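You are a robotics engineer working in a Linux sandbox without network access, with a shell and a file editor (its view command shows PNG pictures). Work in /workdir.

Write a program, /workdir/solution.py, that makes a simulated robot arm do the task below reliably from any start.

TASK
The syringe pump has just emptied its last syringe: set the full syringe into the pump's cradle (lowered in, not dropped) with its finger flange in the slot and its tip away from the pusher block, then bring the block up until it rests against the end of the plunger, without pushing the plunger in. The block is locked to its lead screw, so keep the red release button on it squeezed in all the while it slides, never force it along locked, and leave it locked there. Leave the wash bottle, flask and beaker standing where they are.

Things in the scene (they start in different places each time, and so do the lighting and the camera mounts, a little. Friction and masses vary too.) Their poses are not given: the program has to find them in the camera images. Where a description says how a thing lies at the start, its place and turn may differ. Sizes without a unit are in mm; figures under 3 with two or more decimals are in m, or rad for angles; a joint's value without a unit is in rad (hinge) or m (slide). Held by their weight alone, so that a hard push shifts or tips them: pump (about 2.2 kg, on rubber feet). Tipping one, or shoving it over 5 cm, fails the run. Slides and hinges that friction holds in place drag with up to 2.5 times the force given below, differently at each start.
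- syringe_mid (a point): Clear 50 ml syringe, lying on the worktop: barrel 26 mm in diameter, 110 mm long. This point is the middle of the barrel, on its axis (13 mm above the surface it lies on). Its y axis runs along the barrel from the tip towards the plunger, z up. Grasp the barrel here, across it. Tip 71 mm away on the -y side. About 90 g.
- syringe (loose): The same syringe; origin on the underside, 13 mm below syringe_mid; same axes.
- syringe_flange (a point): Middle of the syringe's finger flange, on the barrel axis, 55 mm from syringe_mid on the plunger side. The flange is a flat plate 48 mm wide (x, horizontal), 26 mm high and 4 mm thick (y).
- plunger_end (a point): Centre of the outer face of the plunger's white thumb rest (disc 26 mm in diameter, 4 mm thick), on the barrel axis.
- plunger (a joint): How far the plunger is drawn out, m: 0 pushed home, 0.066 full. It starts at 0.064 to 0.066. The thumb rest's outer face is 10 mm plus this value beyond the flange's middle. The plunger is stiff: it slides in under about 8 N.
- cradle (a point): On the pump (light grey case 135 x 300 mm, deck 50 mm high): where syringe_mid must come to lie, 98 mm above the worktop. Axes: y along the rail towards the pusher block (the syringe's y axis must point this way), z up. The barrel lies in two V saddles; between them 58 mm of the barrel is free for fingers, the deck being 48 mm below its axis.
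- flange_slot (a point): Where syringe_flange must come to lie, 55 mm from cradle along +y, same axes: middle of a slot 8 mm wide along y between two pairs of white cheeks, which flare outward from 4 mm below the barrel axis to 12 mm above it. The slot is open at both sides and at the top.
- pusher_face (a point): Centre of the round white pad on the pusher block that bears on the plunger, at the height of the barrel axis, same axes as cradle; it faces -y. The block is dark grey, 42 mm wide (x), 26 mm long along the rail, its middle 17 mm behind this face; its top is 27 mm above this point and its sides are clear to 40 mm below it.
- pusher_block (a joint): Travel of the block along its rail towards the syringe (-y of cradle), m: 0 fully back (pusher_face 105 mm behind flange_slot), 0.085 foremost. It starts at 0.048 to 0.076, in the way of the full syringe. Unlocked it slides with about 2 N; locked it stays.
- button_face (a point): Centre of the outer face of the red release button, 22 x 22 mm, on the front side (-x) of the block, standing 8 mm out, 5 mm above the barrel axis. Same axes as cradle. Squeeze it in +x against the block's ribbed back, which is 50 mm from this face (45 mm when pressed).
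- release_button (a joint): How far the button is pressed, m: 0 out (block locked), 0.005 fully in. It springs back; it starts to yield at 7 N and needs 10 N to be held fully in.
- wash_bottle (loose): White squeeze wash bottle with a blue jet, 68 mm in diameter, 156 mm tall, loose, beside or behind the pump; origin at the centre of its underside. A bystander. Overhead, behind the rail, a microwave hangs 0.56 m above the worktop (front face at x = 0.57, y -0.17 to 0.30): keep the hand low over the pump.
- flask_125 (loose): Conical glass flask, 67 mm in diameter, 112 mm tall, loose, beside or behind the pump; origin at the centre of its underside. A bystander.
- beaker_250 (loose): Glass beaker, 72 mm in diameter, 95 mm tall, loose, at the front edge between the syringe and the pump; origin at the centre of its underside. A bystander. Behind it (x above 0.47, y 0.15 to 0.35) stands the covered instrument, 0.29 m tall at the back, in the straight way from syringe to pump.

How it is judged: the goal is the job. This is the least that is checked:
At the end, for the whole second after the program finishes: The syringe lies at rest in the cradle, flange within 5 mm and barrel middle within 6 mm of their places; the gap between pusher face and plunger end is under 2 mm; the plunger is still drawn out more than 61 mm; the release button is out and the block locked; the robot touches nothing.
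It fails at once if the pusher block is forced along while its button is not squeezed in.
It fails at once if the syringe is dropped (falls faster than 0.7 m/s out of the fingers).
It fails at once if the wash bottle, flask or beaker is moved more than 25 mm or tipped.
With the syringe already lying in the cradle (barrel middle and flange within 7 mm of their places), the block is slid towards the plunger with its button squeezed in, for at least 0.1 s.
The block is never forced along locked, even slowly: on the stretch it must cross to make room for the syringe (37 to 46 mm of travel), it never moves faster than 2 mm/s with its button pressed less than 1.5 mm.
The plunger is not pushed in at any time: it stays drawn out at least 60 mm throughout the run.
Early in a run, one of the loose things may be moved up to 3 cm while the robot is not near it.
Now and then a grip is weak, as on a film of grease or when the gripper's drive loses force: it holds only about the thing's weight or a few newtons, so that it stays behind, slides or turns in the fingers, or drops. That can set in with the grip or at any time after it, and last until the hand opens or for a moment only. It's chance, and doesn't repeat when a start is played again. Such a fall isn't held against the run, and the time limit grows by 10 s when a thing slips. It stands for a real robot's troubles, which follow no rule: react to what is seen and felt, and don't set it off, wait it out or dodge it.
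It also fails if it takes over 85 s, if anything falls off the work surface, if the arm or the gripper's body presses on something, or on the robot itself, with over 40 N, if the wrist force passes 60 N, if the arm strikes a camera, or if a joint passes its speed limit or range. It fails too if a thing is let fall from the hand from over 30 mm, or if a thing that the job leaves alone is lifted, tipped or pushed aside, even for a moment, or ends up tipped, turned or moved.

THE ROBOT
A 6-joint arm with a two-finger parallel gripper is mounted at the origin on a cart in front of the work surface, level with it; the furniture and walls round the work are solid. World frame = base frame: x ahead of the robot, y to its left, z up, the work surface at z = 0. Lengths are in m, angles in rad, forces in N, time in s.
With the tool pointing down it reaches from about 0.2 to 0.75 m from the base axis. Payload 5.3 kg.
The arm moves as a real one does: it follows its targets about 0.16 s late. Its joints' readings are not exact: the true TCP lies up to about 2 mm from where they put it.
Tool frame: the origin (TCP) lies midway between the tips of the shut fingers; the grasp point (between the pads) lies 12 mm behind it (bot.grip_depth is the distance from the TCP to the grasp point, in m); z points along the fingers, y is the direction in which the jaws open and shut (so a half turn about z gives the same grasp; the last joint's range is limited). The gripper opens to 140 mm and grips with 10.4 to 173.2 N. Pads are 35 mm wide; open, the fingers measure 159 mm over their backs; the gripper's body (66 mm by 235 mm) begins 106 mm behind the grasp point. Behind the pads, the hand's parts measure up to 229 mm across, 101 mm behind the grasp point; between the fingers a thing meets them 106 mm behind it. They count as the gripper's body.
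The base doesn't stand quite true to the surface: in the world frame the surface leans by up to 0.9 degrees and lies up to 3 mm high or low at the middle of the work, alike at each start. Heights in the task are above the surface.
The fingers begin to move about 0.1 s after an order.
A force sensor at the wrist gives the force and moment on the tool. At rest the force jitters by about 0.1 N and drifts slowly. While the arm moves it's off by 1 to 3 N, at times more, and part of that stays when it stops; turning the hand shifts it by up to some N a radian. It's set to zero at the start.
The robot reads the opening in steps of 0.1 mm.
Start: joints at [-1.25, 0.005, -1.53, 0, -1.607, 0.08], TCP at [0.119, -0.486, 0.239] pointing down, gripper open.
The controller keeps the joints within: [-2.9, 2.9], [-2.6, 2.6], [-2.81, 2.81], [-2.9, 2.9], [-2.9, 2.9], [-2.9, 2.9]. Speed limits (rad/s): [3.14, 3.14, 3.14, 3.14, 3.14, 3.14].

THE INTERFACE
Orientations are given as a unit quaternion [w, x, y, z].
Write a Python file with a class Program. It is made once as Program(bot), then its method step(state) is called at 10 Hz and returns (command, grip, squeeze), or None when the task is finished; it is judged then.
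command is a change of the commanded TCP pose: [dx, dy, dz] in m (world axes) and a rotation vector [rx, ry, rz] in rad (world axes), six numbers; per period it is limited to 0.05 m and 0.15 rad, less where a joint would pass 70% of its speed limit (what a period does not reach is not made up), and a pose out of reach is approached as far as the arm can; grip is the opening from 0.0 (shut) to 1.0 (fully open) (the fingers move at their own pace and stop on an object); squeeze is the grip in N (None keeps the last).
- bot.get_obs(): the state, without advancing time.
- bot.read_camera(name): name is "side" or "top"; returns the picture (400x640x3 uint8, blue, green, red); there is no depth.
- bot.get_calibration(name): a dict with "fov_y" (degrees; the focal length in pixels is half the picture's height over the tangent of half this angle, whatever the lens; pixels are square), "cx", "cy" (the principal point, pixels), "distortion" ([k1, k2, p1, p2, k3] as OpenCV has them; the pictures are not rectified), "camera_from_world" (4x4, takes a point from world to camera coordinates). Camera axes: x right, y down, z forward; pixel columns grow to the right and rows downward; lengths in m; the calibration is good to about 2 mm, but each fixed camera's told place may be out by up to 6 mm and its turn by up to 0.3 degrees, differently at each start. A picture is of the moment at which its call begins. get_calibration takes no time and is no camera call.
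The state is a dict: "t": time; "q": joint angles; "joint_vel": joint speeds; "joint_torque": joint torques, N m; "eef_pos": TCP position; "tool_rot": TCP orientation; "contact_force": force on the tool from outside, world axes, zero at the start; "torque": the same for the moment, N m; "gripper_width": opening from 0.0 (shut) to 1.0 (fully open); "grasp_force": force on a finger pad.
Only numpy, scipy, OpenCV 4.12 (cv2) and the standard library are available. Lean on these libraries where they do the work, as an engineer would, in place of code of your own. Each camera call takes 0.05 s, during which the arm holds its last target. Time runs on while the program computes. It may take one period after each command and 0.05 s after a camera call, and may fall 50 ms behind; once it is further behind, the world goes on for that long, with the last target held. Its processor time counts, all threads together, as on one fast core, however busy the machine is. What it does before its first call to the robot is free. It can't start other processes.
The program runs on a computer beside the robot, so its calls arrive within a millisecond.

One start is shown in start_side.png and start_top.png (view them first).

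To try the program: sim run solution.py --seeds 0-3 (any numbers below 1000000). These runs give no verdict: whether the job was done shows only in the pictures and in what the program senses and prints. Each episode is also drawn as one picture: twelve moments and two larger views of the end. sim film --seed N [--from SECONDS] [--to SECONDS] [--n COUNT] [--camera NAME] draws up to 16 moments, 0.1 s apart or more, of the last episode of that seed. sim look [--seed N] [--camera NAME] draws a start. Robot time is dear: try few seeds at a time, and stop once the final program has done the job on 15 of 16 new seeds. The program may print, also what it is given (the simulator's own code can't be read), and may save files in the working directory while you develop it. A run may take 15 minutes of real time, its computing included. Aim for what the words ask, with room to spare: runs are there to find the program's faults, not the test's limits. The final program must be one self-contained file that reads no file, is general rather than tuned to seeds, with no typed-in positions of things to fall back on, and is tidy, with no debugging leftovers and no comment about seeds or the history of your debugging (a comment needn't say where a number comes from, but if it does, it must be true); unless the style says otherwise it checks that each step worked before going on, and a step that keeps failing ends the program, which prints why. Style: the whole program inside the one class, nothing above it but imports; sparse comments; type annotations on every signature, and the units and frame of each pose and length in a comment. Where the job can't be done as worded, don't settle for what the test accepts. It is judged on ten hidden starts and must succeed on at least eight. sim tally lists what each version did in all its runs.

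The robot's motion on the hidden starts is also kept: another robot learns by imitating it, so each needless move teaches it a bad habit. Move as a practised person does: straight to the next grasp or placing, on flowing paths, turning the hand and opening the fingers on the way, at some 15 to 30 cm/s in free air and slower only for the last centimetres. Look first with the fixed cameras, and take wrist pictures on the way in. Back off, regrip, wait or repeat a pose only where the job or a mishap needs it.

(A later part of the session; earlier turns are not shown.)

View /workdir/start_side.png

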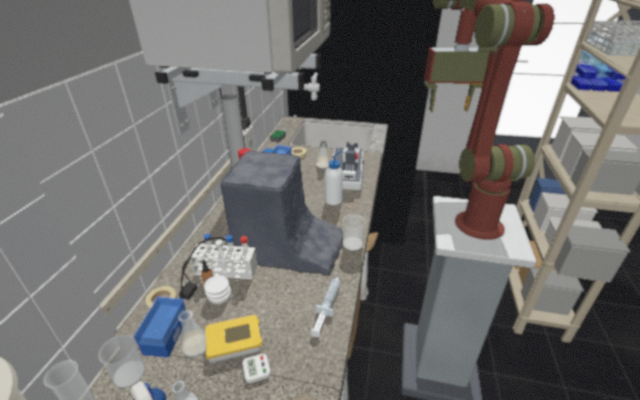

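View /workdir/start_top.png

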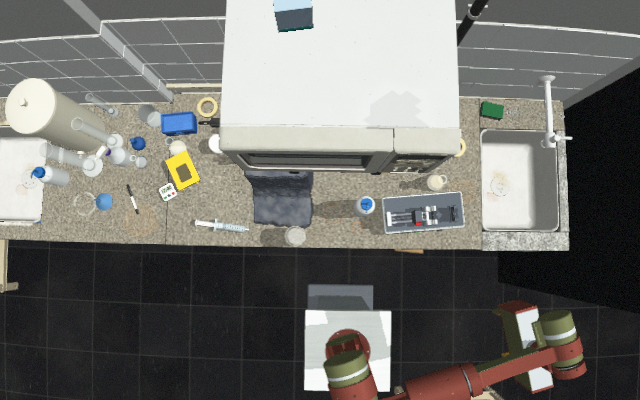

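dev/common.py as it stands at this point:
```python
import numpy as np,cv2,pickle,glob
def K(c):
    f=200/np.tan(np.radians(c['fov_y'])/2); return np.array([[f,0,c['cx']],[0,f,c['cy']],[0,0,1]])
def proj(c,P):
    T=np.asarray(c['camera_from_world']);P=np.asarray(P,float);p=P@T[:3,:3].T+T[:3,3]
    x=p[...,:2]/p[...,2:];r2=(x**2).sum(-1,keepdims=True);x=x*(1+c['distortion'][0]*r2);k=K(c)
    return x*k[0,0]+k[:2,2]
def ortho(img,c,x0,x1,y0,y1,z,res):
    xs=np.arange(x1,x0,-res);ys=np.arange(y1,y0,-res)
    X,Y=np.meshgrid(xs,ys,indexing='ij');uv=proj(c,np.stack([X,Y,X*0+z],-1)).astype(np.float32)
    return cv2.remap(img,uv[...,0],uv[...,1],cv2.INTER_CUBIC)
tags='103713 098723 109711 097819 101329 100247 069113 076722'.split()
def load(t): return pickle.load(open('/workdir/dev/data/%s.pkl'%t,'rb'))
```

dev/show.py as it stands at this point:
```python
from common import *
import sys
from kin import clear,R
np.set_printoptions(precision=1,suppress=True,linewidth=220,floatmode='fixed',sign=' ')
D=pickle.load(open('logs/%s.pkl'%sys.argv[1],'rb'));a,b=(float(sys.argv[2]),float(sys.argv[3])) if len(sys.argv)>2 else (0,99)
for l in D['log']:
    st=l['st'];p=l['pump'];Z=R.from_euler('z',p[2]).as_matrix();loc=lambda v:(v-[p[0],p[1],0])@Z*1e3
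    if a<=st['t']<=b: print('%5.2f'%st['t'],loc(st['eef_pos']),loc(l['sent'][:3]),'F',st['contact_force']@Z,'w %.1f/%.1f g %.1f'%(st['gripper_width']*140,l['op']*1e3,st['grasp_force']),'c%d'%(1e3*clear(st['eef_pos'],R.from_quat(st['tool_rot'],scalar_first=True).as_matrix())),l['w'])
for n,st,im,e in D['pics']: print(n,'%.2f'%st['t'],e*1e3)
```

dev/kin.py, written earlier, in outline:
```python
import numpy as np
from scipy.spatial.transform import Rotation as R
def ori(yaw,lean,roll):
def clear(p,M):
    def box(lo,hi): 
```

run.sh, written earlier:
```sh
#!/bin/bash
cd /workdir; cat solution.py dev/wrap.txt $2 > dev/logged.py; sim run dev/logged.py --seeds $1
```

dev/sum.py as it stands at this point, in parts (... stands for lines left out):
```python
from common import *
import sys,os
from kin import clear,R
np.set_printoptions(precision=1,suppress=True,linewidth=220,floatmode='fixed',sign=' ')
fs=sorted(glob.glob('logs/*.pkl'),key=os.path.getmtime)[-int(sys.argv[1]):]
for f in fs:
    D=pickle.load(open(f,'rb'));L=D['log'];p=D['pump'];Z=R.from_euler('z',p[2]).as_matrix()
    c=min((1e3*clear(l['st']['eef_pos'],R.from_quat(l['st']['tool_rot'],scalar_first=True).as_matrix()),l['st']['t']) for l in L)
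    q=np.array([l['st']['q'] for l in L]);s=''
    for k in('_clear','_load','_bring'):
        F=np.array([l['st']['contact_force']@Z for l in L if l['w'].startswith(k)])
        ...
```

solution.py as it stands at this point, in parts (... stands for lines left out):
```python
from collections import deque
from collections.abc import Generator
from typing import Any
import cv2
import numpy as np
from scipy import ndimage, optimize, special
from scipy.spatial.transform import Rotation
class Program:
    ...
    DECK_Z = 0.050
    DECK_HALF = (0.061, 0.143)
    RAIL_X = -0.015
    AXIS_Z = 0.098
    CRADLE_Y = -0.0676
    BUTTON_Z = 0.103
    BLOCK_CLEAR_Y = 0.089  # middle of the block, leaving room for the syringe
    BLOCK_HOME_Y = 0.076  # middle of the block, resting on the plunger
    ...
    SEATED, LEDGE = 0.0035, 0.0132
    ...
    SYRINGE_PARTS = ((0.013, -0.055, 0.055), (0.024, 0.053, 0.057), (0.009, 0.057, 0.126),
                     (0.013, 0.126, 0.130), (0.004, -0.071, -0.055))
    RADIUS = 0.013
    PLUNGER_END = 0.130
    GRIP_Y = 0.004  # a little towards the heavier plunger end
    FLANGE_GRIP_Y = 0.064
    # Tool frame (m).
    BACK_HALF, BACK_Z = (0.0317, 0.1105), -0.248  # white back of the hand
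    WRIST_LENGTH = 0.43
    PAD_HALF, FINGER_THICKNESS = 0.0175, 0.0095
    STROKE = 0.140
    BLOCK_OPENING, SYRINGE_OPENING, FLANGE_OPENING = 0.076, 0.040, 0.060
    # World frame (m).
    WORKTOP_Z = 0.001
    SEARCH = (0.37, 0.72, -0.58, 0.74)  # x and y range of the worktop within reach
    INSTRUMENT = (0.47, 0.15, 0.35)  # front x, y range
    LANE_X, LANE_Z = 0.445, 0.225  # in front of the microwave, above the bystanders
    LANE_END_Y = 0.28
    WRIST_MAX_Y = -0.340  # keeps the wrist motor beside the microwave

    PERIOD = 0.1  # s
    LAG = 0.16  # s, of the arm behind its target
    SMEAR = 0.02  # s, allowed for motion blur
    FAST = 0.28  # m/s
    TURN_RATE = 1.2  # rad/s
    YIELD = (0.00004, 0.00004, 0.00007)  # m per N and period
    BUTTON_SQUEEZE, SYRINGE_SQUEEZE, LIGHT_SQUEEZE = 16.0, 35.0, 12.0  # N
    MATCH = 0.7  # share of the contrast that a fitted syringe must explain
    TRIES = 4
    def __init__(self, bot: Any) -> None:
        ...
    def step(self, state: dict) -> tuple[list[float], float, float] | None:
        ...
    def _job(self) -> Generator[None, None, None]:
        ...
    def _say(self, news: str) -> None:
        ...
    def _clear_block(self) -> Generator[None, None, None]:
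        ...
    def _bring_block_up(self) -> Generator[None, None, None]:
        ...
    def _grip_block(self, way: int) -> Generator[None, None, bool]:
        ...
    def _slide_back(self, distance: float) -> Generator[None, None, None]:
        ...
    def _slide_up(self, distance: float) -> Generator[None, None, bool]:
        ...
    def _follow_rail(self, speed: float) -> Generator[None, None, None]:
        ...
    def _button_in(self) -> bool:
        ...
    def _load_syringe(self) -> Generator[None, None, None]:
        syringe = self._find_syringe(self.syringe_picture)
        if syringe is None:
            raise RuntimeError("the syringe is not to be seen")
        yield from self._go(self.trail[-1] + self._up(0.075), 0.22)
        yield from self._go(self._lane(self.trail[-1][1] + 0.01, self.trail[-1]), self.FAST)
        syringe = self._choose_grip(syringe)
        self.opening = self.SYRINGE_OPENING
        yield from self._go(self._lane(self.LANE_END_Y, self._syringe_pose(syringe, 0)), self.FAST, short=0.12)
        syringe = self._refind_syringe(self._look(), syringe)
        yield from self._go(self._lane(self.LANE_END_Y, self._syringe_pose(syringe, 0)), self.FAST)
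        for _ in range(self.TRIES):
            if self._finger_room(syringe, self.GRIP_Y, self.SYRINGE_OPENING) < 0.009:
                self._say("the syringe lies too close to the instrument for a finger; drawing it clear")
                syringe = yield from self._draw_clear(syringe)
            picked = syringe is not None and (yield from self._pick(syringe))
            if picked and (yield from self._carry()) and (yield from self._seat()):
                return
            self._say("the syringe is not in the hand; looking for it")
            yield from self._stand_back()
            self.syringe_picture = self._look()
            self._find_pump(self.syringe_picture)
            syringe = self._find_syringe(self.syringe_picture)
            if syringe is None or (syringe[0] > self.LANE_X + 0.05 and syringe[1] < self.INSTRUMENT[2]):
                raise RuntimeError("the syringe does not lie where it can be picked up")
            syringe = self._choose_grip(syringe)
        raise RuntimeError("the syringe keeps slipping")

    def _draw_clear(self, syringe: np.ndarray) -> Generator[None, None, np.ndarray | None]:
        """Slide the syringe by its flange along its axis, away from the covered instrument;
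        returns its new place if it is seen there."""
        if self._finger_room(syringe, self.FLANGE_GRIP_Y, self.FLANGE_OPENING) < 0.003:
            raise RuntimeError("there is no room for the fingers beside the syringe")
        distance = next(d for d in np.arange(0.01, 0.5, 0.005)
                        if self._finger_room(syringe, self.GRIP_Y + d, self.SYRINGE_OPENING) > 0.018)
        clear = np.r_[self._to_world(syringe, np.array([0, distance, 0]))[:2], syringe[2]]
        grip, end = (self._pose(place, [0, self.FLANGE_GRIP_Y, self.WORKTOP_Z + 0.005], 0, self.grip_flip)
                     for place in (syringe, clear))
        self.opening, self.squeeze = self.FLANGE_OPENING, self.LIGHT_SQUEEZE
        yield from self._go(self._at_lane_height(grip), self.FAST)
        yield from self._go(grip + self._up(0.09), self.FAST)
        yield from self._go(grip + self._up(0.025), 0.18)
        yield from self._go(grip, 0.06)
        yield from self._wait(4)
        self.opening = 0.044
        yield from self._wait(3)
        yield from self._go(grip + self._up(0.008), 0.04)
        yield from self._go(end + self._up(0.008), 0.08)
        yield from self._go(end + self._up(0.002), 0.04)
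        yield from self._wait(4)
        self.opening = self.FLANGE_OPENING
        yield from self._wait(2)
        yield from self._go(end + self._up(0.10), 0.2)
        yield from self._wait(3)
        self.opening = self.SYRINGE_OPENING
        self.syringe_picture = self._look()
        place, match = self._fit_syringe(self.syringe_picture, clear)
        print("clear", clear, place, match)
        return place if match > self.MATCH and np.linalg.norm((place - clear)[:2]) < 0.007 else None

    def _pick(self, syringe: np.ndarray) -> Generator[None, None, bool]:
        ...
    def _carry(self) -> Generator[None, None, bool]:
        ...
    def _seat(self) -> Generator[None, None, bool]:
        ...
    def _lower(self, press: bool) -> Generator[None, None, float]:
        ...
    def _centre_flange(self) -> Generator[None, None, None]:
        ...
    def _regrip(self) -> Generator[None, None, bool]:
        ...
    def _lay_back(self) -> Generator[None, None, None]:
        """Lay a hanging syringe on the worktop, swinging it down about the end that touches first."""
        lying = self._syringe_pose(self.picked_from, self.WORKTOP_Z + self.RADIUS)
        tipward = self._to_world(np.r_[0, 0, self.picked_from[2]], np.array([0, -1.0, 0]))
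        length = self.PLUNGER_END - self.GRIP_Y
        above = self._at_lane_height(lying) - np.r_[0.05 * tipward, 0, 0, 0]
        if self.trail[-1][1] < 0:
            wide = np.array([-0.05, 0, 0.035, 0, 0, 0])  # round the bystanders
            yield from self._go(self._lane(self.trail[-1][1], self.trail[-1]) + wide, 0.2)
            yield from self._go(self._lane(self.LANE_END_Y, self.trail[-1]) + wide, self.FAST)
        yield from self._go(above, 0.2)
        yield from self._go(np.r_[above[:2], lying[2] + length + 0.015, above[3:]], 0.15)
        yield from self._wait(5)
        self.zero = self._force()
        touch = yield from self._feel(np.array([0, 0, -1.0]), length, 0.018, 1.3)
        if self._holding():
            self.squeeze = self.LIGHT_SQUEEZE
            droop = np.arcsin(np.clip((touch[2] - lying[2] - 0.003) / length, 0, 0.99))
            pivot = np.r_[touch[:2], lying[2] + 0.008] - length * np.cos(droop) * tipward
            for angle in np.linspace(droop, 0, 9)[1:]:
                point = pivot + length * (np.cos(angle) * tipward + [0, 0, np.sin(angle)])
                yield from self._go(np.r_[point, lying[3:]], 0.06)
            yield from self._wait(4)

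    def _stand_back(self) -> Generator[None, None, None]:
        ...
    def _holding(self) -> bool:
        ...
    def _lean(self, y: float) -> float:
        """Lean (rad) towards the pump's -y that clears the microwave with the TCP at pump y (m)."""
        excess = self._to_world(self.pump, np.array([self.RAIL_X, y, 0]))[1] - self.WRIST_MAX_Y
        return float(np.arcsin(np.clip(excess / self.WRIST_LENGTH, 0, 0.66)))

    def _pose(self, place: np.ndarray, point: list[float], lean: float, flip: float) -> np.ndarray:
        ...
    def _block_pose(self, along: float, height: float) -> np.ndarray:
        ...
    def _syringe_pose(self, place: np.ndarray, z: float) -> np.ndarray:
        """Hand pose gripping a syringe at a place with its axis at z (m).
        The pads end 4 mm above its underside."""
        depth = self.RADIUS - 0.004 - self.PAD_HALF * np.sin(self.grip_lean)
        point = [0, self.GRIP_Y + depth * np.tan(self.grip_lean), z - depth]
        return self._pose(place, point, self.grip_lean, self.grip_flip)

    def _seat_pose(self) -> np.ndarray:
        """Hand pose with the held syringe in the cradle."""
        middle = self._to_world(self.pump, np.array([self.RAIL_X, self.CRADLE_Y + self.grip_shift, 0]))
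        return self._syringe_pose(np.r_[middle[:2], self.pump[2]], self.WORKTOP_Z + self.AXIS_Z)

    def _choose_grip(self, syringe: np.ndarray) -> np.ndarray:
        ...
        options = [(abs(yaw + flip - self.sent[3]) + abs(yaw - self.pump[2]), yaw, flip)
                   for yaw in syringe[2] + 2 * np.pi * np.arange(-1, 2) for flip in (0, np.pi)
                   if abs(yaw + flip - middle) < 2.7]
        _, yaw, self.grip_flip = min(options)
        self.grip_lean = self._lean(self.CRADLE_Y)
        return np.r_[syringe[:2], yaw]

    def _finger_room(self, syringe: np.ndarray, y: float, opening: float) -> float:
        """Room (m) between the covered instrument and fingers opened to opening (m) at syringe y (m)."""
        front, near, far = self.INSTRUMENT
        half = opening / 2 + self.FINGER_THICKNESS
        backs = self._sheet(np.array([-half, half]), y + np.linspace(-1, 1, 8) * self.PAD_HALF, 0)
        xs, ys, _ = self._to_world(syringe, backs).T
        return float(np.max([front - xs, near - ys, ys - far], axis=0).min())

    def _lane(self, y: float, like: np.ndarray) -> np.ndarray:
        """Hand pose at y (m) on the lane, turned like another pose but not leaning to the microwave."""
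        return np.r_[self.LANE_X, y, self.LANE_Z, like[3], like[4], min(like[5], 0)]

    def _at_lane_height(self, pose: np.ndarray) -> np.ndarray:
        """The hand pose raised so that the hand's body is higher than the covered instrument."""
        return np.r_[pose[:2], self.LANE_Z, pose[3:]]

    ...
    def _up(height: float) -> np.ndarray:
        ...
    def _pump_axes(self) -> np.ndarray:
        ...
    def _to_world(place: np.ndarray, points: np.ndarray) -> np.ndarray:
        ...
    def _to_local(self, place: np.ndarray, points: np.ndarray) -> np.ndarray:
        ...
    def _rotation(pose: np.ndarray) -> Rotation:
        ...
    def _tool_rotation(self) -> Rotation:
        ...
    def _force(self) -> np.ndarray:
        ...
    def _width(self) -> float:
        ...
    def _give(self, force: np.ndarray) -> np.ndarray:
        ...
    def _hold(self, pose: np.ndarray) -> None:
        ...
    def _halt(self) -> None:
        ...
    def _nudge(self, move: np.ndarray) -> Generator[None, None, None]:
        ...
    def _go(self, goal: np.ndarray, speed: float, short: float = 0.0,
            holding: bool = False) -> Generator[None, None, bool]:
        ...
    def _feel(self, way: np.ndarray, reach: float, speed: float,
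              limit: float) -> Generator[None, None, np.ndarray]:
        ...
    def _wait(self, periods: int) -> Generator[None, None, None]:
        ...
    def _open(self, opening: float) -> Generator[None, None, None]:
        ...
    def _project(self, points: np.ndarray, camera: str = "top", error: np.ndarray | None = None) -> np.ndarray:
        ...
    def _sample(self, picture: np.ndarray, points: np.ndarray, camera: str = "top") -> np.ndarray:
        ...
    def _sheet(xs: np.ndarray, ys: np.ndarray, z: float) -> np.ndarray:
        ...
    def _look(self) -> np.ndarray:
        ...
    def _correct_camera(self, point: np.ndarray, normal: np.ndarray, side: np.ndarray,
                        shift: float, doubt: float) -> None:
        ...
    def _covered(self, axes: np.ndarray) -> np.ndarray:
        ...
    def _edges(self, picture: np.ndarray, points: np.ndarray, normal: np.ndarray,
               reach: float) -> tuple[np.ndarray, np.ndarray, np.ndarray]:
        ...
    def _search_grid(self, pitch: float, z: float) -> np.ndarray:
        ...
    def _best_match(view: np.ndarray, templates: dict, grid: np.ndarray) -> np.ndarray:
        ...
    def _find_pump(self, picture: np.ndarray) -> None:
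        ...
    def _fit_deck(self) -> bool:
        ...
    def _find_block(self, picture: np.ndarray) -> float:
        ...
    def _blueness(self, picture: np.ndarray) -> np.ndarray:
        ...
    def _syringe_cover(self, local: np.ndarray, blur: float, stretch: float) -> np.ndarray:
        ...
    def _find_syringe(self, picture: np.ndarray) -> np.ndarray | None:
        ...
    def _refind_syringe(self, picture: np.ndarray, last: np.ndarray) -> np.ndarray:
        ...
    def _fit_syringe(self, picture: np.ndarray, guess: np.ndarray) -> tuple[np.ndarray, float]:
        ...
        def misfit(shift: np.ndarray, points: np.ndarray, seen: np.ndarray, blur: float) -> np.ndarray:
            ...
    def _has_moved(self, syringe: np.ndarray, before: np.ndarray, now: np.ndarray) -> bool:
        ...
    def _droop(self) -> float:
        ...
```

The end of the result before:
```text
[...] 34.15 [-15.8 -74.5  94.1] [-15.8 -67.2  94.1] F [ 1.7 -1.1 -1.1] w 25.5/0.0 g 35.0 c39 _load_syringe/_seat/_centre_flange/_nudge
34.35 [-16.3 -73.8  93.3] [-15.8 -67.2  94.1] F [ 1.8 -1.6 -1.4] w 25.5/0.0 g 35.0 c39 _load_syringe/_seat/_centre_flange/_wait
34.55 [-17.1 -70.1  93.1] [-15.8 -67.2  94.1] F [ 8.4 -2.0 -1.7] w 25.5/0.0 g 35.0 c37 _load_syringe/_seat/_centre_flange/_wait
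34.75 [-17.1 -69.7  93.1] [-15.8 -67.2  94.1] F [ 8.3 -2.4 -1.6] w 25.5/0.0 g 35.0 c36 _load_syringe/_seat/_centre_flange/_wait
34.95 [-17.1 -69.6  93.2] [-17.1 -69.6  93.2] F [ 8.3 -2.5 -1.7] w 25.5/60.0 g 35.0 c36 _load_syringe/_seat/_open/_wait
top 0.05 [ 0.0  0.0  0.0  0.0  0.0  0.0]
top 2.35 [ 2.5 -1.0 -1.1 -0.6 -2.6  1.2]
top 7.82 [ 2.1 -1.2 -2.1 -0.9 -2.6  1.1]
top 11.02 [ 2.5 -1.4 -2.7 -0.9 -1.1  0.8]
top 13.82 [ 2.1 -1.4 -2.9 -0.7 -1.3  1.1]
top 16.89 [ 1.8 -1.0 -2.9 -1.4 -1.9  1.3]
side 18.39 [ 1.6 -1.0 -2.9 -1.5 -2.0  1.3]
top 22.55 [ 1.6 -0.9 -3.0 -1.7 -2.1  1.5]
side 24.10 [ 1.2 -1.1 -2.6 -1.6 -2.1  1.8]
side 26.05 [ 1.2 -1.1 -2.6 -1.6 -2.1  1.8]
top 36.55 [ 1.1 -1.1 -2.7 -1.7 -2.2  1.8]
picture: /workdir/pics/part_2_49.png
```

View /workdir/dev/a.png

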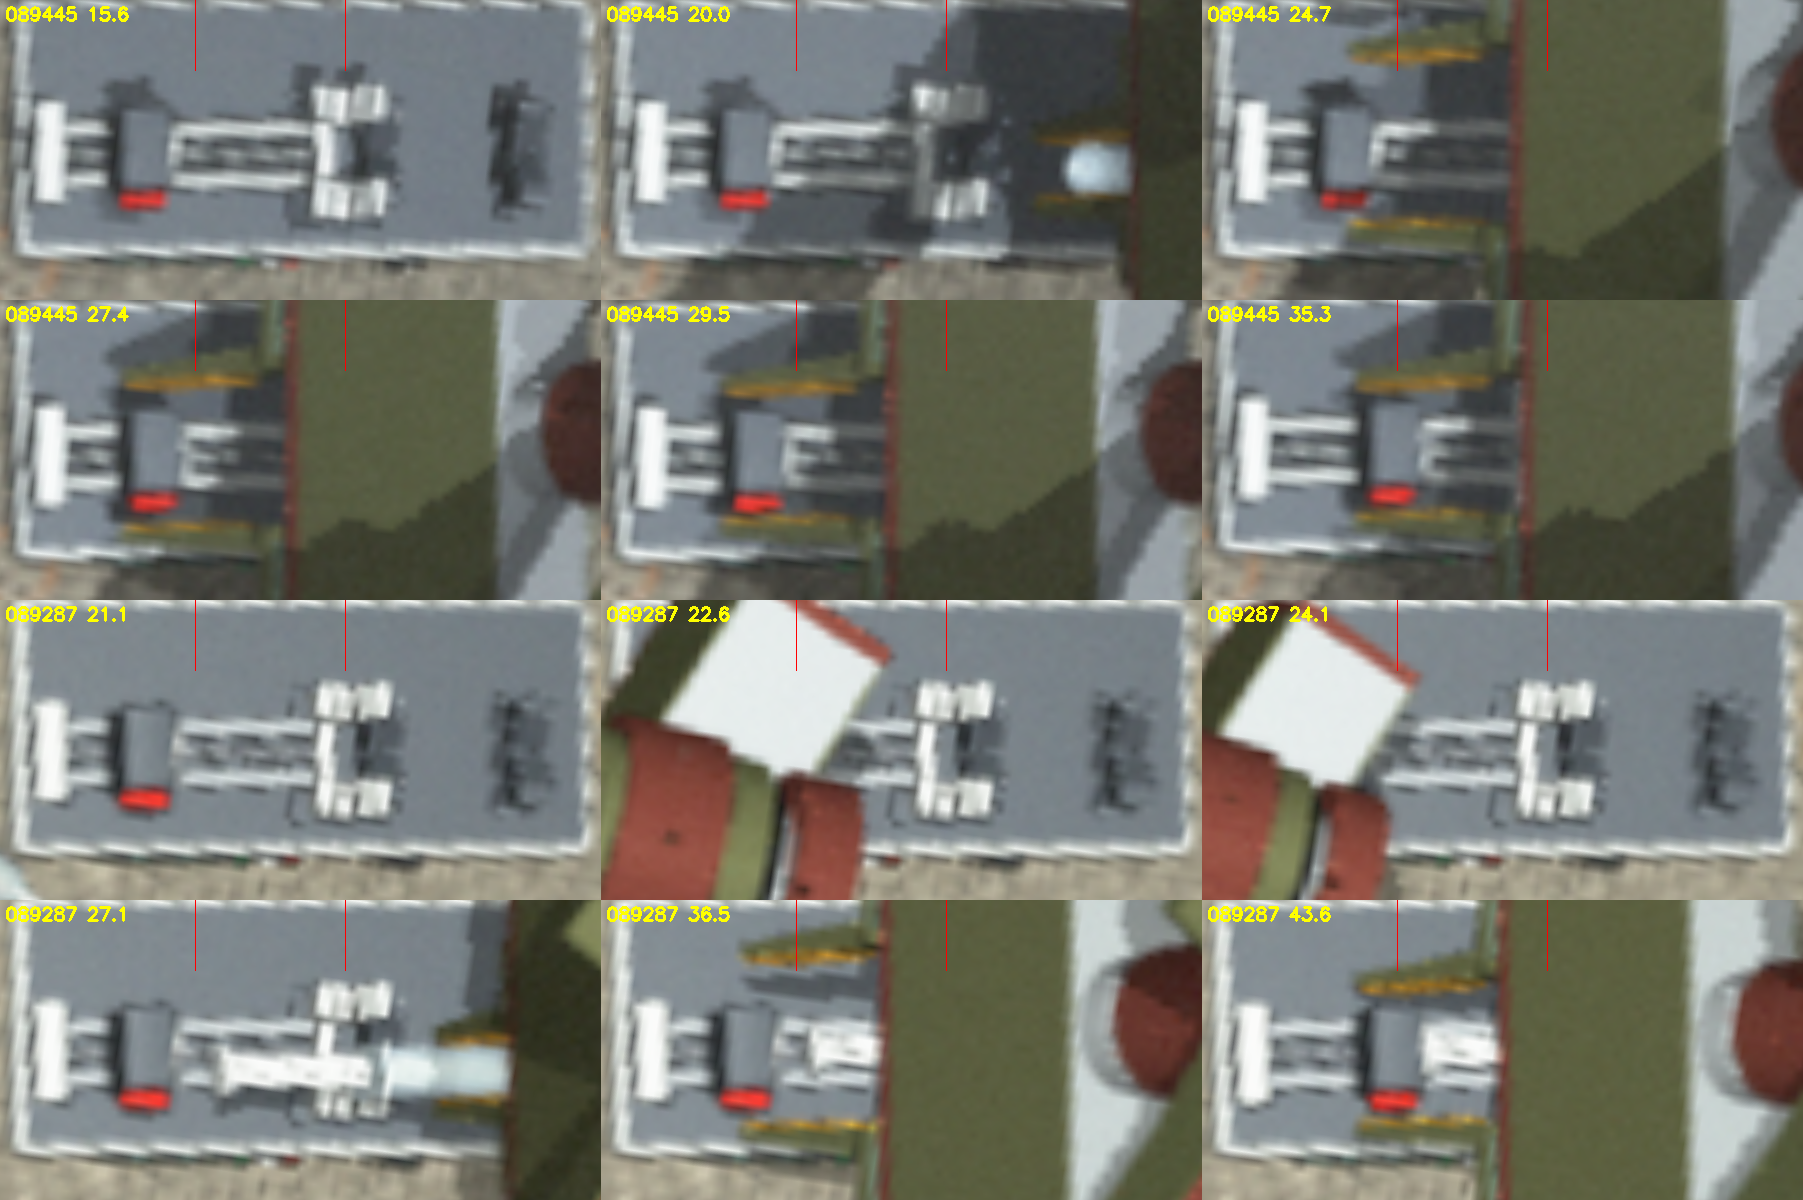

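```bash
cd /workdir/dev; cat > d4.py <<'E'
from common import *
import sys,os;sys.path.insert(0,'..')
from solution import Program
o=[]
for f in sorted(glob.glob('logs/*.pkl'),key=os.path.getmtime)[::-1][:8]:
    D=pickle.load(open(f,'rb'));P=[x for x in D['pics'] if x[0]=='side' and x[1]['eef_pos'][2]>.15 and x[1]['t']>1]
    p=Program(None);p.calibration=D['cal']
    for x in P[-2:]:
        u=p._project(x[1]['eef_pos'],'side').round().astype(int)
        im=cv2.getRectSubPix(x[2],(110,110),(float(u[0]),float(u[1]+15)));im=cv2.resize(im,None,fx=4,fy=4,interpolation=cv2.INTER_CUBIC);cv2.putText(im,'%s %.1f'%(f[5:11],x[1]['t']),(5,20),0,.6,(0,255,255),2)
        o.append(im)
o=o[:len(o)//4*4]
cv2.imwrite('a.png',np.vstack([np.hstack(o[i:i+4]) for i in range(0,len(o),4)]))
E
python3 d4.py; python3 -c "
from common import *
D=pickle.load(open('logs/089445.pkl','rb'))
for c in D['cal'].values(): print(np.linalg.inv(c['camera_from_world'])[:3,3])"
```

View /workdir/dev/a.png

```text
[0.41609267 0.09864417 1.69389565]
[0.34372162 1.1524881  0.81709644]
```

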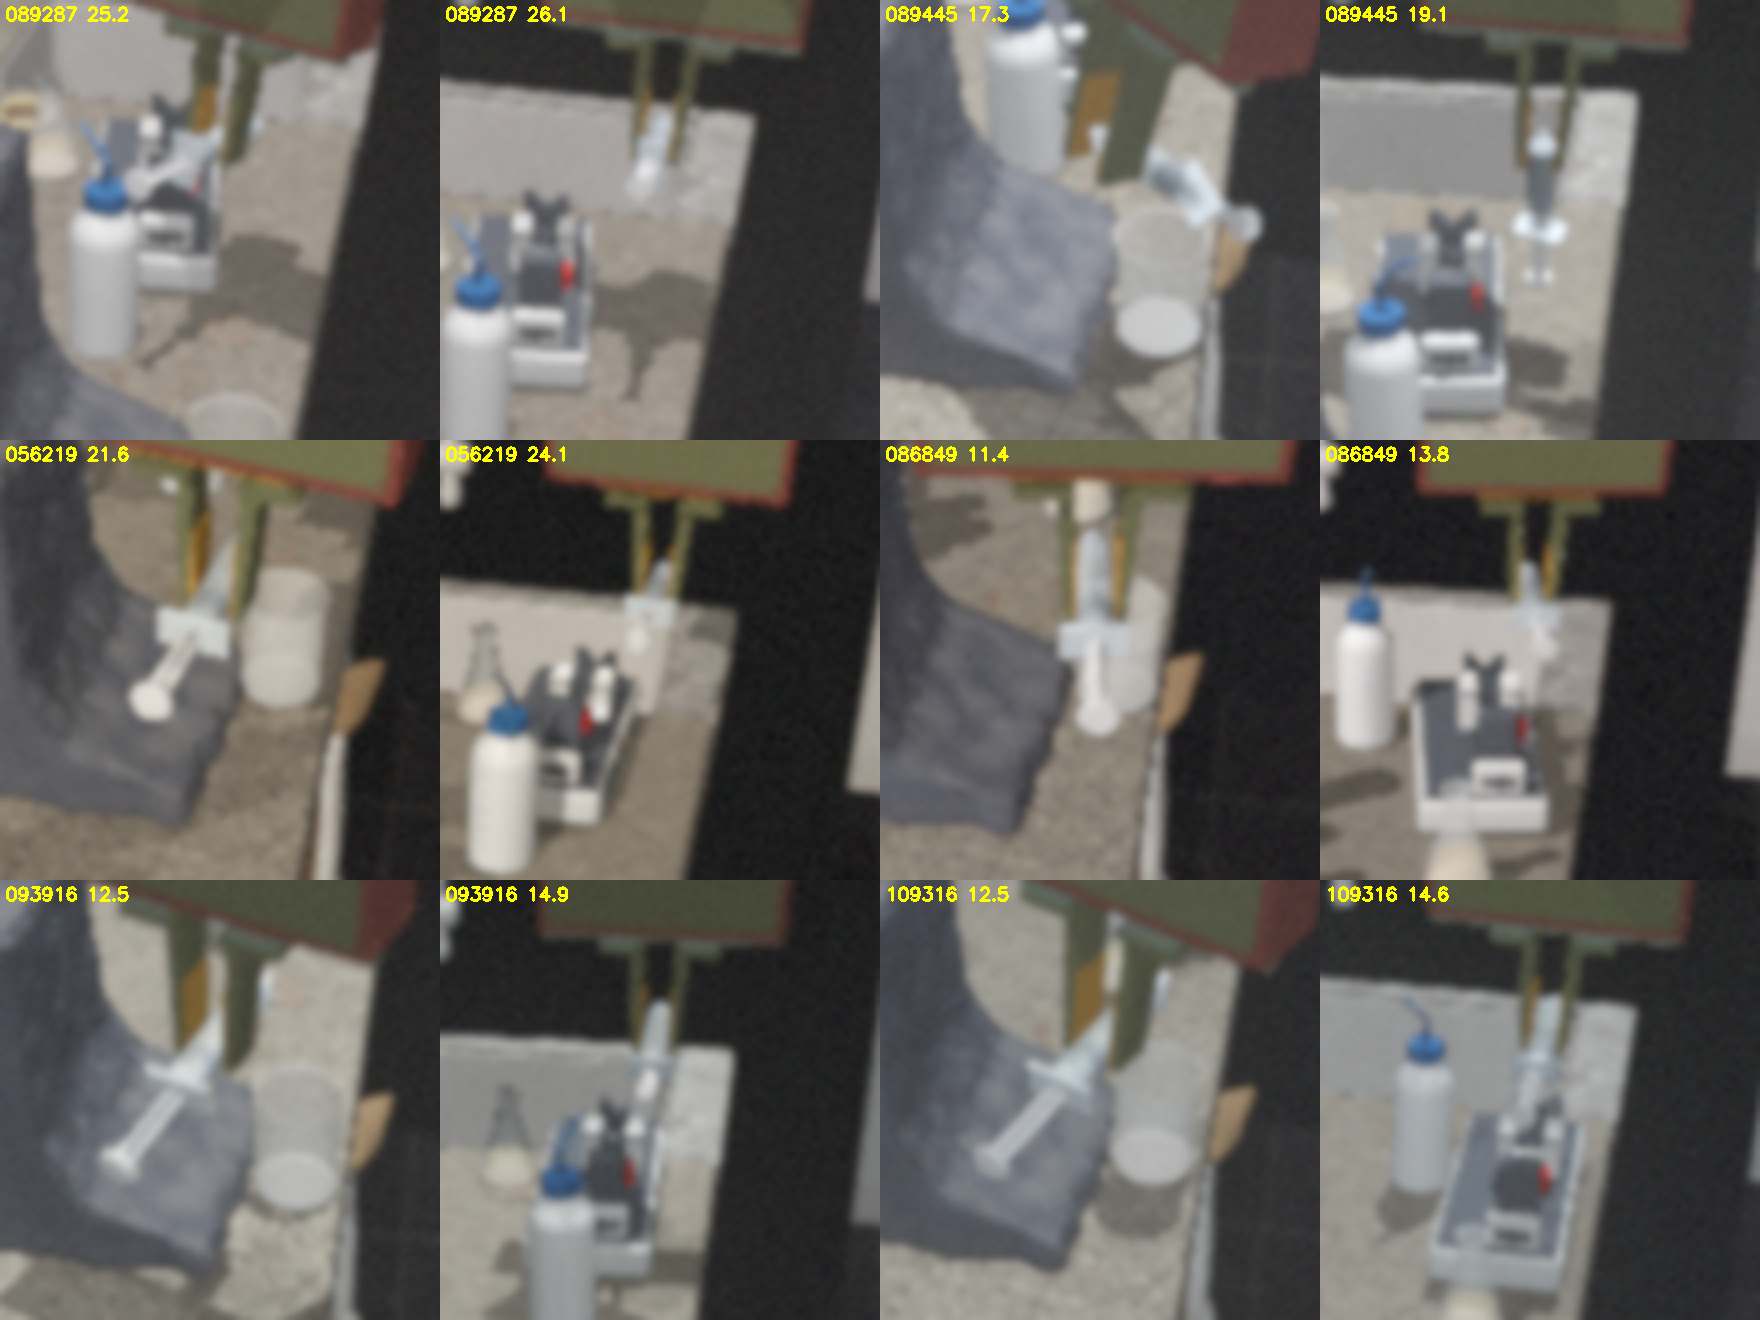

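```bash
cd /workdir; sed -e 's/s.n < 3/s.n < 5/; s/> 0.12/> 0.08/' dev/inj1.txt > dev/inj4.txt; sed -e 's/s.n1 < 2/s.n1 < 0/' dev/inj3.txt > dev/inj5.txt; dev/run.sh 35 dev/inj4.txt; dev/run.sh 34 dev/inj5.txt
```

```text
seed 35: stopped at 16.31 s: the arm or the gripper's body pressed on something with over 40 N (arm wrist2 on covered_analyser_c0) (16.31 s, 0.12 s of it while the program computed)
  peaks (forces smoothed over 0.04 s; joint_speed as a share of its limit): {'wrist_N': 17.78, 'joint_speed': 0.31}
  printed:
    tag 084783
    11.6 s: the syringe is not in the hand; looking for it.
seed 35 drawn, picture: /workdir/pics/film_50_35.png
1 run
seed 34: ran (29.96 s, 0.06 s of it while the program computed)
  peaks (forces smoothed over 0.04 s; joint_speed as a share of its limit): {'wrist_N': 10.46, 'joint_speed': 0.28}
  printed:
    tag 096058
    droop [42. 49. 52. 50. 43. 40. 37. 32. 25. 18. 12.  9.  6.  5.  5.  5.  6.  7.
      8.  9.]
    droop [33. 29. 25. 21. 16. 13. 10.  8.  7.  6.  5.  5.  4.  4.  4.  4.  4.  4.
      4.  4.]
    seat 0.016822267485644568 [-0.08659466 -0.18095967  1.12866025]
    16.1 s: the syringe has slipped over the cradle; gripping it again.
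    18.1 s: the flange may not be in its slot; feeling for it.
    walls [-0.01621307 -0.06155566  0.09478603] [-0.01513935 -0.06575143  0.09633667]
    seat -0.0008215038901930732 [-0.09379709 -1.50211537  2.27934877]
    home True 0.07600000000000001
    28.7 s: the syringe is loaded and the block is locked against the plunger.
seed 34 drawn, picture: /workdir/pics/film_51_34.png
1 run
```

```bash
cd /workdir/dev; python3 show.py 084783 10.4 17 | cut -c1-170|awk 'NR%2==0'; python3 -c "
from common import *
D=pickle.load(open('logs/084783.pkl','rb'))
np.set_printoptions(precision=3,suppress=True,linewidth=200)
for l in D['log'][-30::4]:print(l['st']['t'],l['sent'],l['st']['q'])"; cd ..; sim film --seed 35 --from 11 --to 16.3 --n 8 --camera side
```

View /workdir/pics/film_50_35.png

```text
10.50 [ 192.8  604.1    9.5] [ 193.1  604.3   49.3] F [ 1.1  0.3 -1.6] w 25.3/0.0 g 35.0 c104 _load_syringe/_carry/_go
10.70 [ 189.6  604.2   33.5] [ 193.1  604.3  103.3] F [-1.2  0.2 -2.6] w 25.3/0.0 g 35.0 c83 _load_syringe/_carry/_go
10.90 [ 191.3  606.5   84.6] [ 193.1  604.3  157.4] F [-0.1 -0.4 -1.5] w 25.3/0.0 g 35.0 c43 _load_syringe/_carry/_go
11.10 [ 191.7  607.6  138.7] [ 188.5  599.9  204.7] F [-0.3  1.1 -1.2] w 25.9/0.0 g 0.9 c27 _load_syringe/_carry/_go
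11.30 [ 188.1  605.3  187.6] [ 165.5  577.5  225.0] F [ 2.6  0.8  1.1] w 25.9/0.0 g 0.0 c23 _load_syringe/_carry/_go
11.50 [ 169.9  588.8  220.3] [ 128.8  541.8  225.0] F [ 2.9  0.4  1.2] w 25.9/0.0 g 0.0 c4 _load_syringe/_carry/_go
11.70 [ 136.6  557.3  226.9] [ 128.8  541.8  225.0] F [-3.5 -2.1  0.6] w 1.0/40.0 g 0.0 c-6 _load_syringe/_stand_back/_wait
11.90 [ 127.8  546.8  226.8] [ 123.8  542.9  225.0] F [-0.3 -0.2 -0.1] w 37.2/40.0 g 0.0 c-7 _load_syringe/_stand_back/_go
12.10 [ 124.9  542.5  225.0] [  98.7  548.9  225.0] F [ 1.4 -0.7 -0.6] w 39.9/40.0 g 0.0 c-7 _load_syringe/_stand_back/_go
12.30 [ 105.1  544.5  225.1] [  55.2  544.6  225.0] F [ 2.0  0.9 -0.3] w 40.0/40.0 g 0.0 c20 _load_syringe/_stand_back/_go
12.50 [  66.1  543.3  226.0] [   7.5  522.0  225.0] F [ 1.0  0.7 -0.1] w 40.0/40.0 g 0.0 c68 _load_syringe/_stand_back/_go
12.70 [  22.9  527.2  226.6] [-41.3 494.8 225.0] F [ 2.2  0.5  0.2] w 40.0/40.0 g 0.0 c113 _load_syringe/_stand_back/_go
12.90 [-25.2 501.7 226.6] [-90.2 467.6 225.0] F [ 0.2  0.1  0.5] w 40.0/40.0 g 0.0 c155 _load_syringe/_stand_back/_go
13.10 [-73.6 475.3 226.6] [-120.7  450.5  225.0] F [-0.9 -1.7 -0.4] w 40.0/40.0 g 0.0 c197 _load_syringe/_stand_back/_wait
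13.30 [-108.7  455.8  226.5] [-126.8  447.1  225.0] F [-0.3 -0.8  0.4] w 40.0/40.0 g 0.0 c226 _load_syringe/_stand_back/_wait
13.50 [-123.6  448.2  226.0] [-120.7  449.8  225.0] F [-0.1 -0.6 -0.3] w 40.0/40.0 g 0.0 c238 _load_syringe/_pick/_go
13.82 [-124.8  447.5  224.6] [-88.8 462.2 225.0] F [-1.7  0.5 -0.6] w 40.0/40.0 g 0.0 c237 _load_syringe/_pick/_go
14.02 [-99.7 455.7 225.7] [-37.7 482.2 225.0] F [-1.5 -0.3  0.5] w 40.0/40.0 g 0.0 c211 _load_syringe/_pick/_go
14.22 [-54.0 474.3 226.1] [  13.4  502.1  225.0] F [-0.3 -0.0 -0.6] w 40.0/40.0 g 0.0 c166 _load_syringe/_pick/_go
14.42 [ -3.6 494.4 226.3] [  64.5  522.1  225.0] F [-0.2 -1.1 -0.2] w 40.0/40.0 g 0.0 c116 _load_syringe/_pick/_go
14.62 [  47.9  514.8  226.5] [ 115.6  542.0  225.0] F [ 0.2 -0.1  0.1] w 40.0/40.0 g 0.0 c65 _load_syringe/_pick/_go
14.82 [ 102.6  536.6  226.9] [ 166.7  562.0  225.0] F [ 0.2 -1.0 -1.1] w 40.0/40.0 g 0.0 c17 _load_syringe/_pick/_go
15.02 [ 153.2  556.5  226.5] [ 198.6  574.5  206.1] F [ 1.5 -1.1  1.2] w 40.0/40.0 g 0.0 c0 _load_syringe/_pick/_go
15.22 [ 187.6  569.9  211.8] [ 205.0  577.0  161.9] F [ 1.6  0.4  1.6] w 40.0/40.0 g 0.0 c-6 _load_syringe/_pick/_go
15.42 [ 203.4  576.3  177.9] [ 205.0  577.0  113.3] F [ 0.5 -0.1  1.6] w 40.0/40.0 g 0.0 c-2 _load_syringe/_pick/_go
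side 0.00 [ 0.0  0.0  0.0  0.0  0.0  0.0]
top 1.20 [-0.3  0.3  0.0  0.2  0.2 -0.2]
top 5.30 [-1.1 -0.3 -1.8 -0.1  0.4 -0.2]
top 8.65 [-1.6 -0.3 -2.1  0.3  0.7  1.0]
side 10.20 [-1.8 -0.7 -0.6  0.4 -0.7 -0.7]
top 15.42 [-1.8 -0.6 -0.8 -0.3 -0.5 -1.1]
12.5 [0.393 0.33  0.225 0.5   0.128 0.   ] [ 0.646  0.096 -1.457  0.146 -1.494  1.716]
12.9 [0.311 0.255 0.225 0.5   0.035 0.   ] [ 0.71  -0.13  -1.679  0.072 -1.523  1.783]
13.3 [0.28  0.226 0.225 0.5   0.    0.   ] [ 0.773 -0.323 -1.839  0.011 -1.605  1.847]
13.8167 [0.314 0.25  0.225 0.486 0.023 0.009] [ 0.788 -0.347 -1.862  0.001 -1.628  1.861]
14.2167 [0.404 0.312 0.225 0.448 0.084 0.033] [ 0.716 -0.16  -1.706  0.04  -1.587  1.813]
14.6167 [0.494 0.374 0.225 0.411 0.145 0.058] [ 0.644  0.102 -1.446  0.104 -1.569  1.779]
15.0167 [0.568 0.425 0.206 0.381 0.194 0.077] [ 0.595  0.375 -1.122  0.169 -1.601  1.774]
15.4167 [0.573 0.429 0.113 0.378 0.198 0.079] [ 0.576  0.519 -1.029  0.203 -1.549  1.764]
picture: /workdir/pics/part_3_35.png
```

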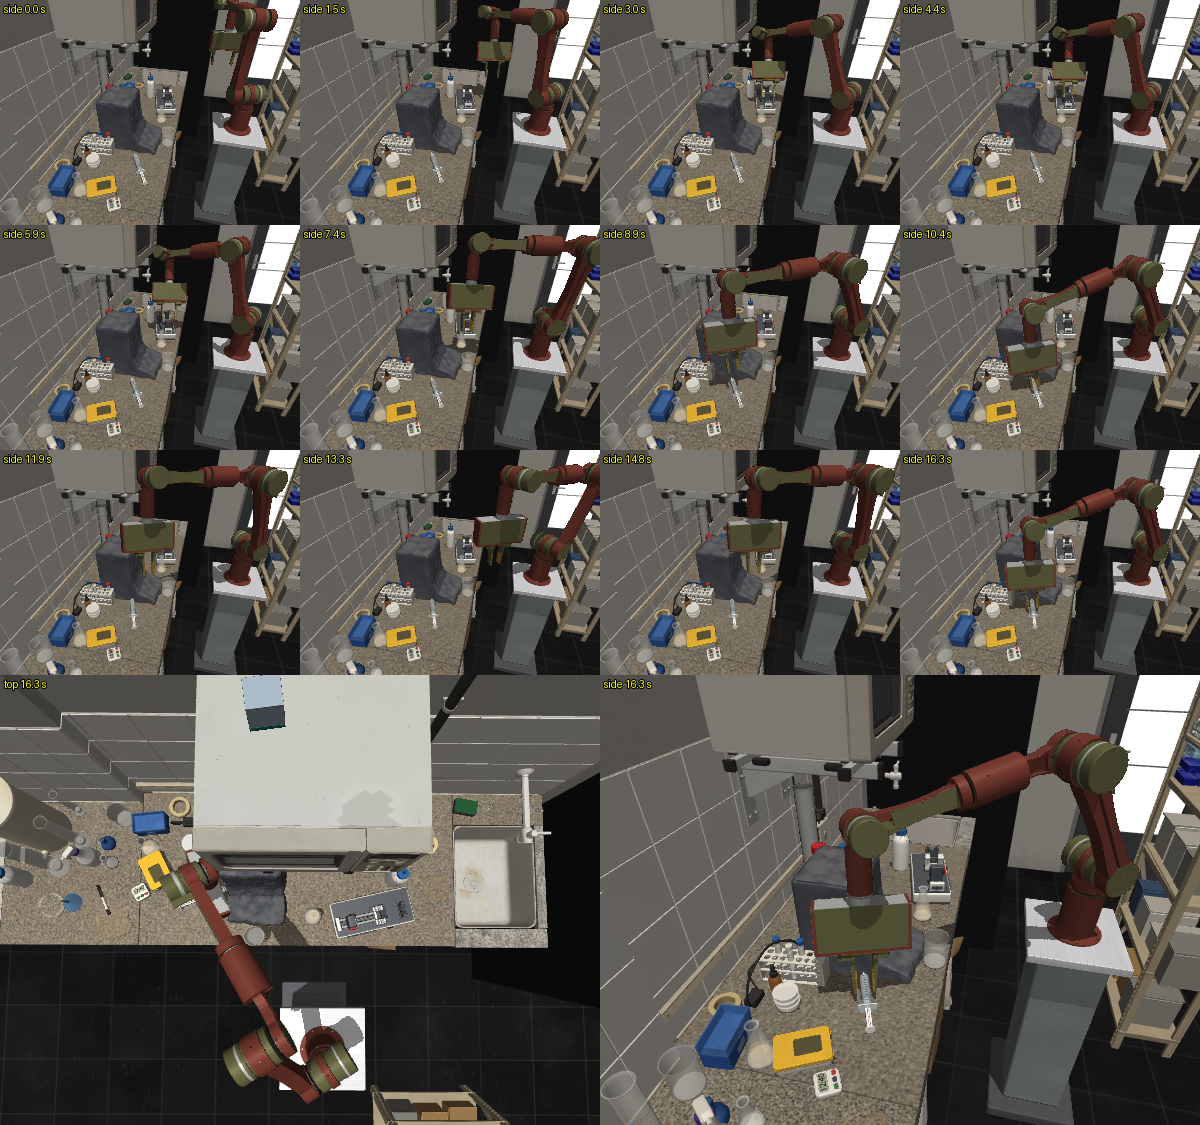

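```bash
cd /workdir/dev; cat > mc.py <<'E'
from common import *
import sys,os,io,contextlib;sys.path.insert(0,'..')
from solution import Program
from kin import clear,R
np.set_printoptions(precision=3,suppress=True,linewidth=200)
SY=np.array([[.442,.321,-.161],[.441,.355,.132],[.444,.364,.149],[.432,.355,.117],[.433,.366,-.132],[.419,.333,-.024],[.438,.396,-.539],[.448,.405,-.66],[.442,.391,.039],[.45,.404,-.451],[.457,.406,-.414],[.447,.41,-.893],[.474,.417,-1.114],[.46,.417,-.849],[.441,.415,-.579],[.43,.408,-.19],[.469,.425,-.687],[.521,.422,.387],[.49,.43,-.682],[.454,.416,.109],[.433,.426,-.397],[.475,.426,.404],[.447,.434,-.548],[.441,.433,-.506],[.485,.429,-.04],[.485,.446,-1.08],[.478,.449,-.843],[.517,.45,.391],[.543,.454,.531],[.511,.445,-.109],[.502,.454,-.388],[.448,.459,-.646],[.536,.458,.439],[.467,.467,-.883],[.473,.456,-.216],[.495,.47,-.561],[.45,.474,-.983],[.452,.474,-.234],[.479,.491,-1.164],[.478,.484,-.388],[.437,.485,-.414],[.458,.492,-.812],[.435,.492,-.45],[.465,.495,-.317]])
def box(P,lo,hi):
    e=np.maximum(np.array(lo)-P,P-np.array(hi));return (np.linalg.norm(np.maximum(e,0),axis=1)+np.minimum(e.max(1),0)).min()
g=np.stack(np.meshgrid([-.033,.033],np.linspace(-.1175,.1175,40),np.linspace(-.248,-.1175,10)),-1).reshape(-1,3)
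class Bot:
    grip_depth=.0115
    def get_calibration(s,n):return {}
    def read_camera(s,n):return np.zeros(1)
class P(Program):
    def _look(s):return np.zeros(1)
    def _find_pump(s,p):s.pump=s.tp
    def _fit_deck(s):return True
    def _find_block(s,p):
        s.nb+=1;return [.04,.04,.089,.076][min(s.nb-1,3)]
    def _find_syringe(s,p):return s.ts
    def _fit_syringe(s,p,g):return g,1.
    def _has_moved(s,*a):return False
    def _droop(s):return 0
    def _holding(s):return True
    def _button_in(s):return True
    def _lower(s,press):
        yield from s._go(s._seat_pose(),.06);yield from s._wait(3);return 0.001
    def _slide_up(s,d):
        yield from s._go(s.trail[-1]-np.r_[d*s._pump_axes()[1],0,0,0],.03);return True
def run(pump,sy):
    p=P(Bot());p.tp=pump;p.ts=sy;p.nb=0
    pose=np.array([.119,-.486,.239,0.24,0,0]);M=p._rotation(pose);res=[];t=0;drawn=False;yaws=[]
    out=io.StringIO()
    with contextlib.redirect_stdout(out):
      while 1:
        st=dict(t=t,eef_pos=pose[:3].copy(),tool_rot=p._rotation(pose).as_quat(scalar_first=True),contact_force=np.zeros(3),gripper_width=p.opening/.14,grasp_force=16)
        if p.step(st) is None:break
        for k in range(2):
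            pose=pose+.27*(p.sent-pose);M=p._rotation(pose).as_matrix();B=pose[:3]+g@M.T
            h=max(p.opening,.026)/2+.0095
            F=pose[:3]+np.stack(np.meshgrid(np.linspace(-.0175,.0175,5),[-h,h],[0,-.03,-.06]),-1).reshape(-1,3)@M.T
            res.append((clear(pose[:3],M) if pose[0]>.35 else 1,box(B,[.595,.15,0],[.8,.35,.29]),box(F,[.47,.15,0],[.8,.35,.05]),pose[1]))
        t+=.1
    res=np.array(res);return res[:,:3].min(0),res[res[:,:3].argmin(0),3],t,out.getvalue(),p.grip_lean
rng=np.random.default_rng(0);rows=[]
for i in range(int(sys.argv[1])):
    pump=np.array([rng.uniform(.45,.58),rng.uniform(-.36,-.16),rng.uniform(-.07,.25)])
    sy=SY[i%len(SY)].copy();dist=rng.random()<.3
    if dist:a=rng.uniform(0,6.28);sy[:2]+=rng.uniform(.015,.03)*np.array([np.cos(a),np.sin(a)])
    c,ys,t,o,lean=run(pump,sy);rows.append((*c,'drawing' in o,'Stopped' in o,t))
    if c.min()<.006 or 'Stopped' in o:print(pump,sy,'D' if dist else ' ','lean %.2f'%lean,(c*1e3).round(),ys,o.split('Stopped')[1].strip() if 'Stopped' in o else '')
rows=np.array(rows);print('share <0',(rows[:,:3]<0).mean(0),'<6',(rows[:,:3]<.006).mean(0),'drawn, stopped, time',rows[:,3:].mean(0))
E
time python3 mc.py 264
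```

```text
[ 0.533 -0.306 -0.057] [ 0.453  0.295 -0.161] D lean 0.00 [ 30.  61. 174.] [-0.153  0.206  0.165] at 7.8 s: there is no room for the fingers beside the syringe.
[ 0.531 -0.161  0.234] [0.521 0.422 0.387]   lean 0.26 [-14.   5.  39.] [0.394 0.427 0.427] 
[ 0.482 -0.173  0.071] [0.517 0.45  0.391]   lean 0.23 [ 3. 38. 67.] [0.402 0.455 0.455] 
[ 0.519 -0.189 -0.013] [ 0.485  0.429 -0.04 ]   lean 0.19 [24. -1. 56.] [-0.195  0.434  0.434] 
[ 0.513 -0.238 -0.04 ] [ 0.511  0.428 -0.388] D lean 0.08 [24. -8. 53.] [-0.244  0.432  0.432] 
[ 0.571 -0.174  0.186] [0.521 0.422 0.387]   lean 0.23 [-5. 12. 40.] [0.386 0.427 0.427] 
share <0 [0.008 0.008 0.   ] <6 [0.011 0.011 0.   ] drawn, stopped, time [ 0.098  0.004 20.856]

real	0m38.226s
user	0m38.285s
sys	0m0.136s
```

```bash
cd /workdir; cat > dev/edit7.py <<'E'
s=open('/workdir/solution.py').read()
def rep(a,b):
    global s
    assert s.count(a)==1,a
    s=s.replace(a,b)
rep("""    INSTRUMENT = (0.47, 0.15, 0.35)  # front x, y range
""","""    INSTRUMENT_X, INSTRUMENT_Y = (0.47, 0.595), (0.15, 0.35)  # fronts of its foot and tall part; sides
""")
rep("""    WRIST_MAX_Y = -0.340  # keeps the wrist motor beside the microwave
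""","""    MICROWAVE_X, WRIST_MAX_Y = 0.57, -0.340  # its front; keeps the wrist motor beside it
""")
rep("""    WRIST_LENGTH = 0.43
""","""    BODY_HALF, BODY_Z = (0.033, 0.1175), -0.1175
    WRIST_LENGTH = 0.43
""")
rep("""            if self._finger_room(syringe, self.GRIP_Y, self.SYRINGE_OPENING) < 0.009:
                self._say("the syringe lies too close to the instrument for a finger; drawing it clear")
                syringe = yield from self._draw_clear(syringe)
""","""            room = self._room(self._syringe_pose(syringe, 0), self.SYRINGE_OPENING)
            if room < 0.009 and self._room(self._flange_pose(syringe), self.FLANGE_OPENING) > max(room, 0.003):
                self._say("the syringe lies too close to the instrument; drawing it clear")
                syringe = yield from self._draw_clear(syringe)
            elif room < 0.002:
                raise RuntimeError("there is no room for the hand at the syringe")
""")
rep("syringe[1] < self.INSTRUMENT[2])","syringe[1] < self.INSTRUMENT_Y[1])")
a=s.index("        if self._finger_room(syringe, self.FLANGE_GRIP_Y");b=s.index("        self.opening, self.squeeze = self.FLANGE_OPENING")
s=s[:a]+'''        clear = syringe
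        while self._room(self._syringe_pose(clear, 0), self.SYRINGE_OPENING) < 0.018:
            clear = np.r_[self._to_world(clear, np.array([0, 0.005, 0]))[:2], clear[2]]
        grip, end = self._flange_pose(syringe), self._flange_pose(clear)
'''+s[b:]
a=s.index("    def _finger_room");b=s.index("    def _lane(")
s=s[:a]+'''    def _room(self, pose: np.ndarray, opening: float) -> float:
        """Room (m) beside the covered instrument for the hand, low at a pose and open by opening (m)."""
        near, far = self.INSTRUMENT_Y
        span = np.linspace(-1, 1, 30)
        fingers = [self._sheet(span * self.PAD_HALF, span * (opening / 2 + self.FINGER_THICKNESS), z)
                   for z in (0, -0.04)]
        body = [self._sheet(*np.outer(self.BODY_HALF, span), z) for z in (self.BODY_Z, self.BACK_Z)]
        rooms = []
        for part, front in zip((fingers, body), self.INSTRUMENT_X):
            x, y, _ = (pose[:3] + self._rotation(pose).apply(np.reshape(part, (-1, 3)))).T
            rooms.append(np.max([front - x, near - y, y - far], axis=0).min())
        return float(min(rooms))

'''+s[b:]
rep('''    def _seat_pose(self)''','''    def _flange_pose(self, place: np.ndarray) -> np.ndarray:
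        """Hand pose gripping the flange of a syringe lying at a place."""
        return self._pose(place, [0, self.FLANGE_GRIP_Y, self.WORKTOP_Z + 0.005], 0, self.grip_flip)

    def _seat_pose(self)''')
rep("""        excess = self._to_world(self.pump, np.array([self.RAIL_X, y, 0]))[1] - self.WRIST_MAX_Y
""","""        tcp = self._to_world(self.pump, np.array([self.RAIL_X, y, 0]))
        excess = tcp[1] - self.WRIST_MAX_Y - 0.25 * max(self.MICROWAVE_X - 0.03 - tcp[0], 0)
""")
rep('''        """The hand pose raised so that the hand's body is higher than the covered instrument."""
        return np.r_[pose[:2], self.LANE_Z, pose[3:]]
''','''        """The hand pose raised so that the hand's body is higher than the covered instrument,
        and upright on the microwave's +y side."""
        return np.r_[pose[:2], self.LANE_Z, pose[3], pose[4:] * (pose[1] < 0)]
''')
rep("""        yield from self._go(self._lane(self.LANE_END_Y, self._syringe_pose(syringe, 0)), self.FAST, short=0.12)
        syringe = self._refind_syringe(self._look(), syringe)
        yield from self._go(self._lane(self.LANE_END_Y, self._syringe_pose(syringe, 0)), self.FAST)
""","""        yield from self._go(self._lane(self.LANE_END_Y, self._flange_pose(syringe)), self.FAST, short=0.12)
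        syringe = self._refind_syringe(self._look(), syringe)
        yield from self._go(self._lane(self.LANE_END_Y, self._flange_pose(syringe)), self.FAST)
""")
rep("""        above = self._at_lane_height(lying) - np.r_[0.05 * tipward, 0, 0, 0]
""","""        above = self._at_lane_height(lying) - np.r_[0.05 * tipward, 0, 0, 0]
""")
rep("lying[2] + length + 0.015, above[3:]]","lying[2] + length + 0.015, lying[3:]]")
open('/workdir/solution.py','w').write(s)
E
python3 dev/edit7.py; cd dev; python3 mc.py 700 | tail -30
```

```text
[ 0.533 -0.306 -0.057] [ 0.453  0.295 -0.161] D lean 0.00 [ 30.  61. 174.] [-0.153  0.206  0.165] at 7.8 s: there is no room for the hand at the syringe.
[ 0.519 -0.197  0.249] [ 0.485  0.446 -1.08 ]   lean 0.16 [ 4. 26. 62.] [-0.116  0.446  0.448] 
[ 0.559 -0.327 -0.023] [ 0.459  0.301 -0.161] D lean 0.00 [ 27.  61. 174.] [-0.151  0.207  0.167] at 7.9 s: there is no room for the hand at the syringe.
[ 0.466 -0.21   0.235] [ 0.446  0.303 -0.161] D lean 0.10 [ 19.  60. 173.] [-0.102  0.195  0.167] at 7.2 s: there is no room for the hand at the syringe.
[ 0.519 -0.342  0.165] [ 0.506  0.438 -1.08 ] D lean 0.00 [25.  1. 56.] [-0.157  0.438  0.44 ] 
share <0 [0. 0. 0.] <6 [0.001 0.001 0.   ] drawn, stopped, time [ 0.123  0.004 20.93 ]
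```

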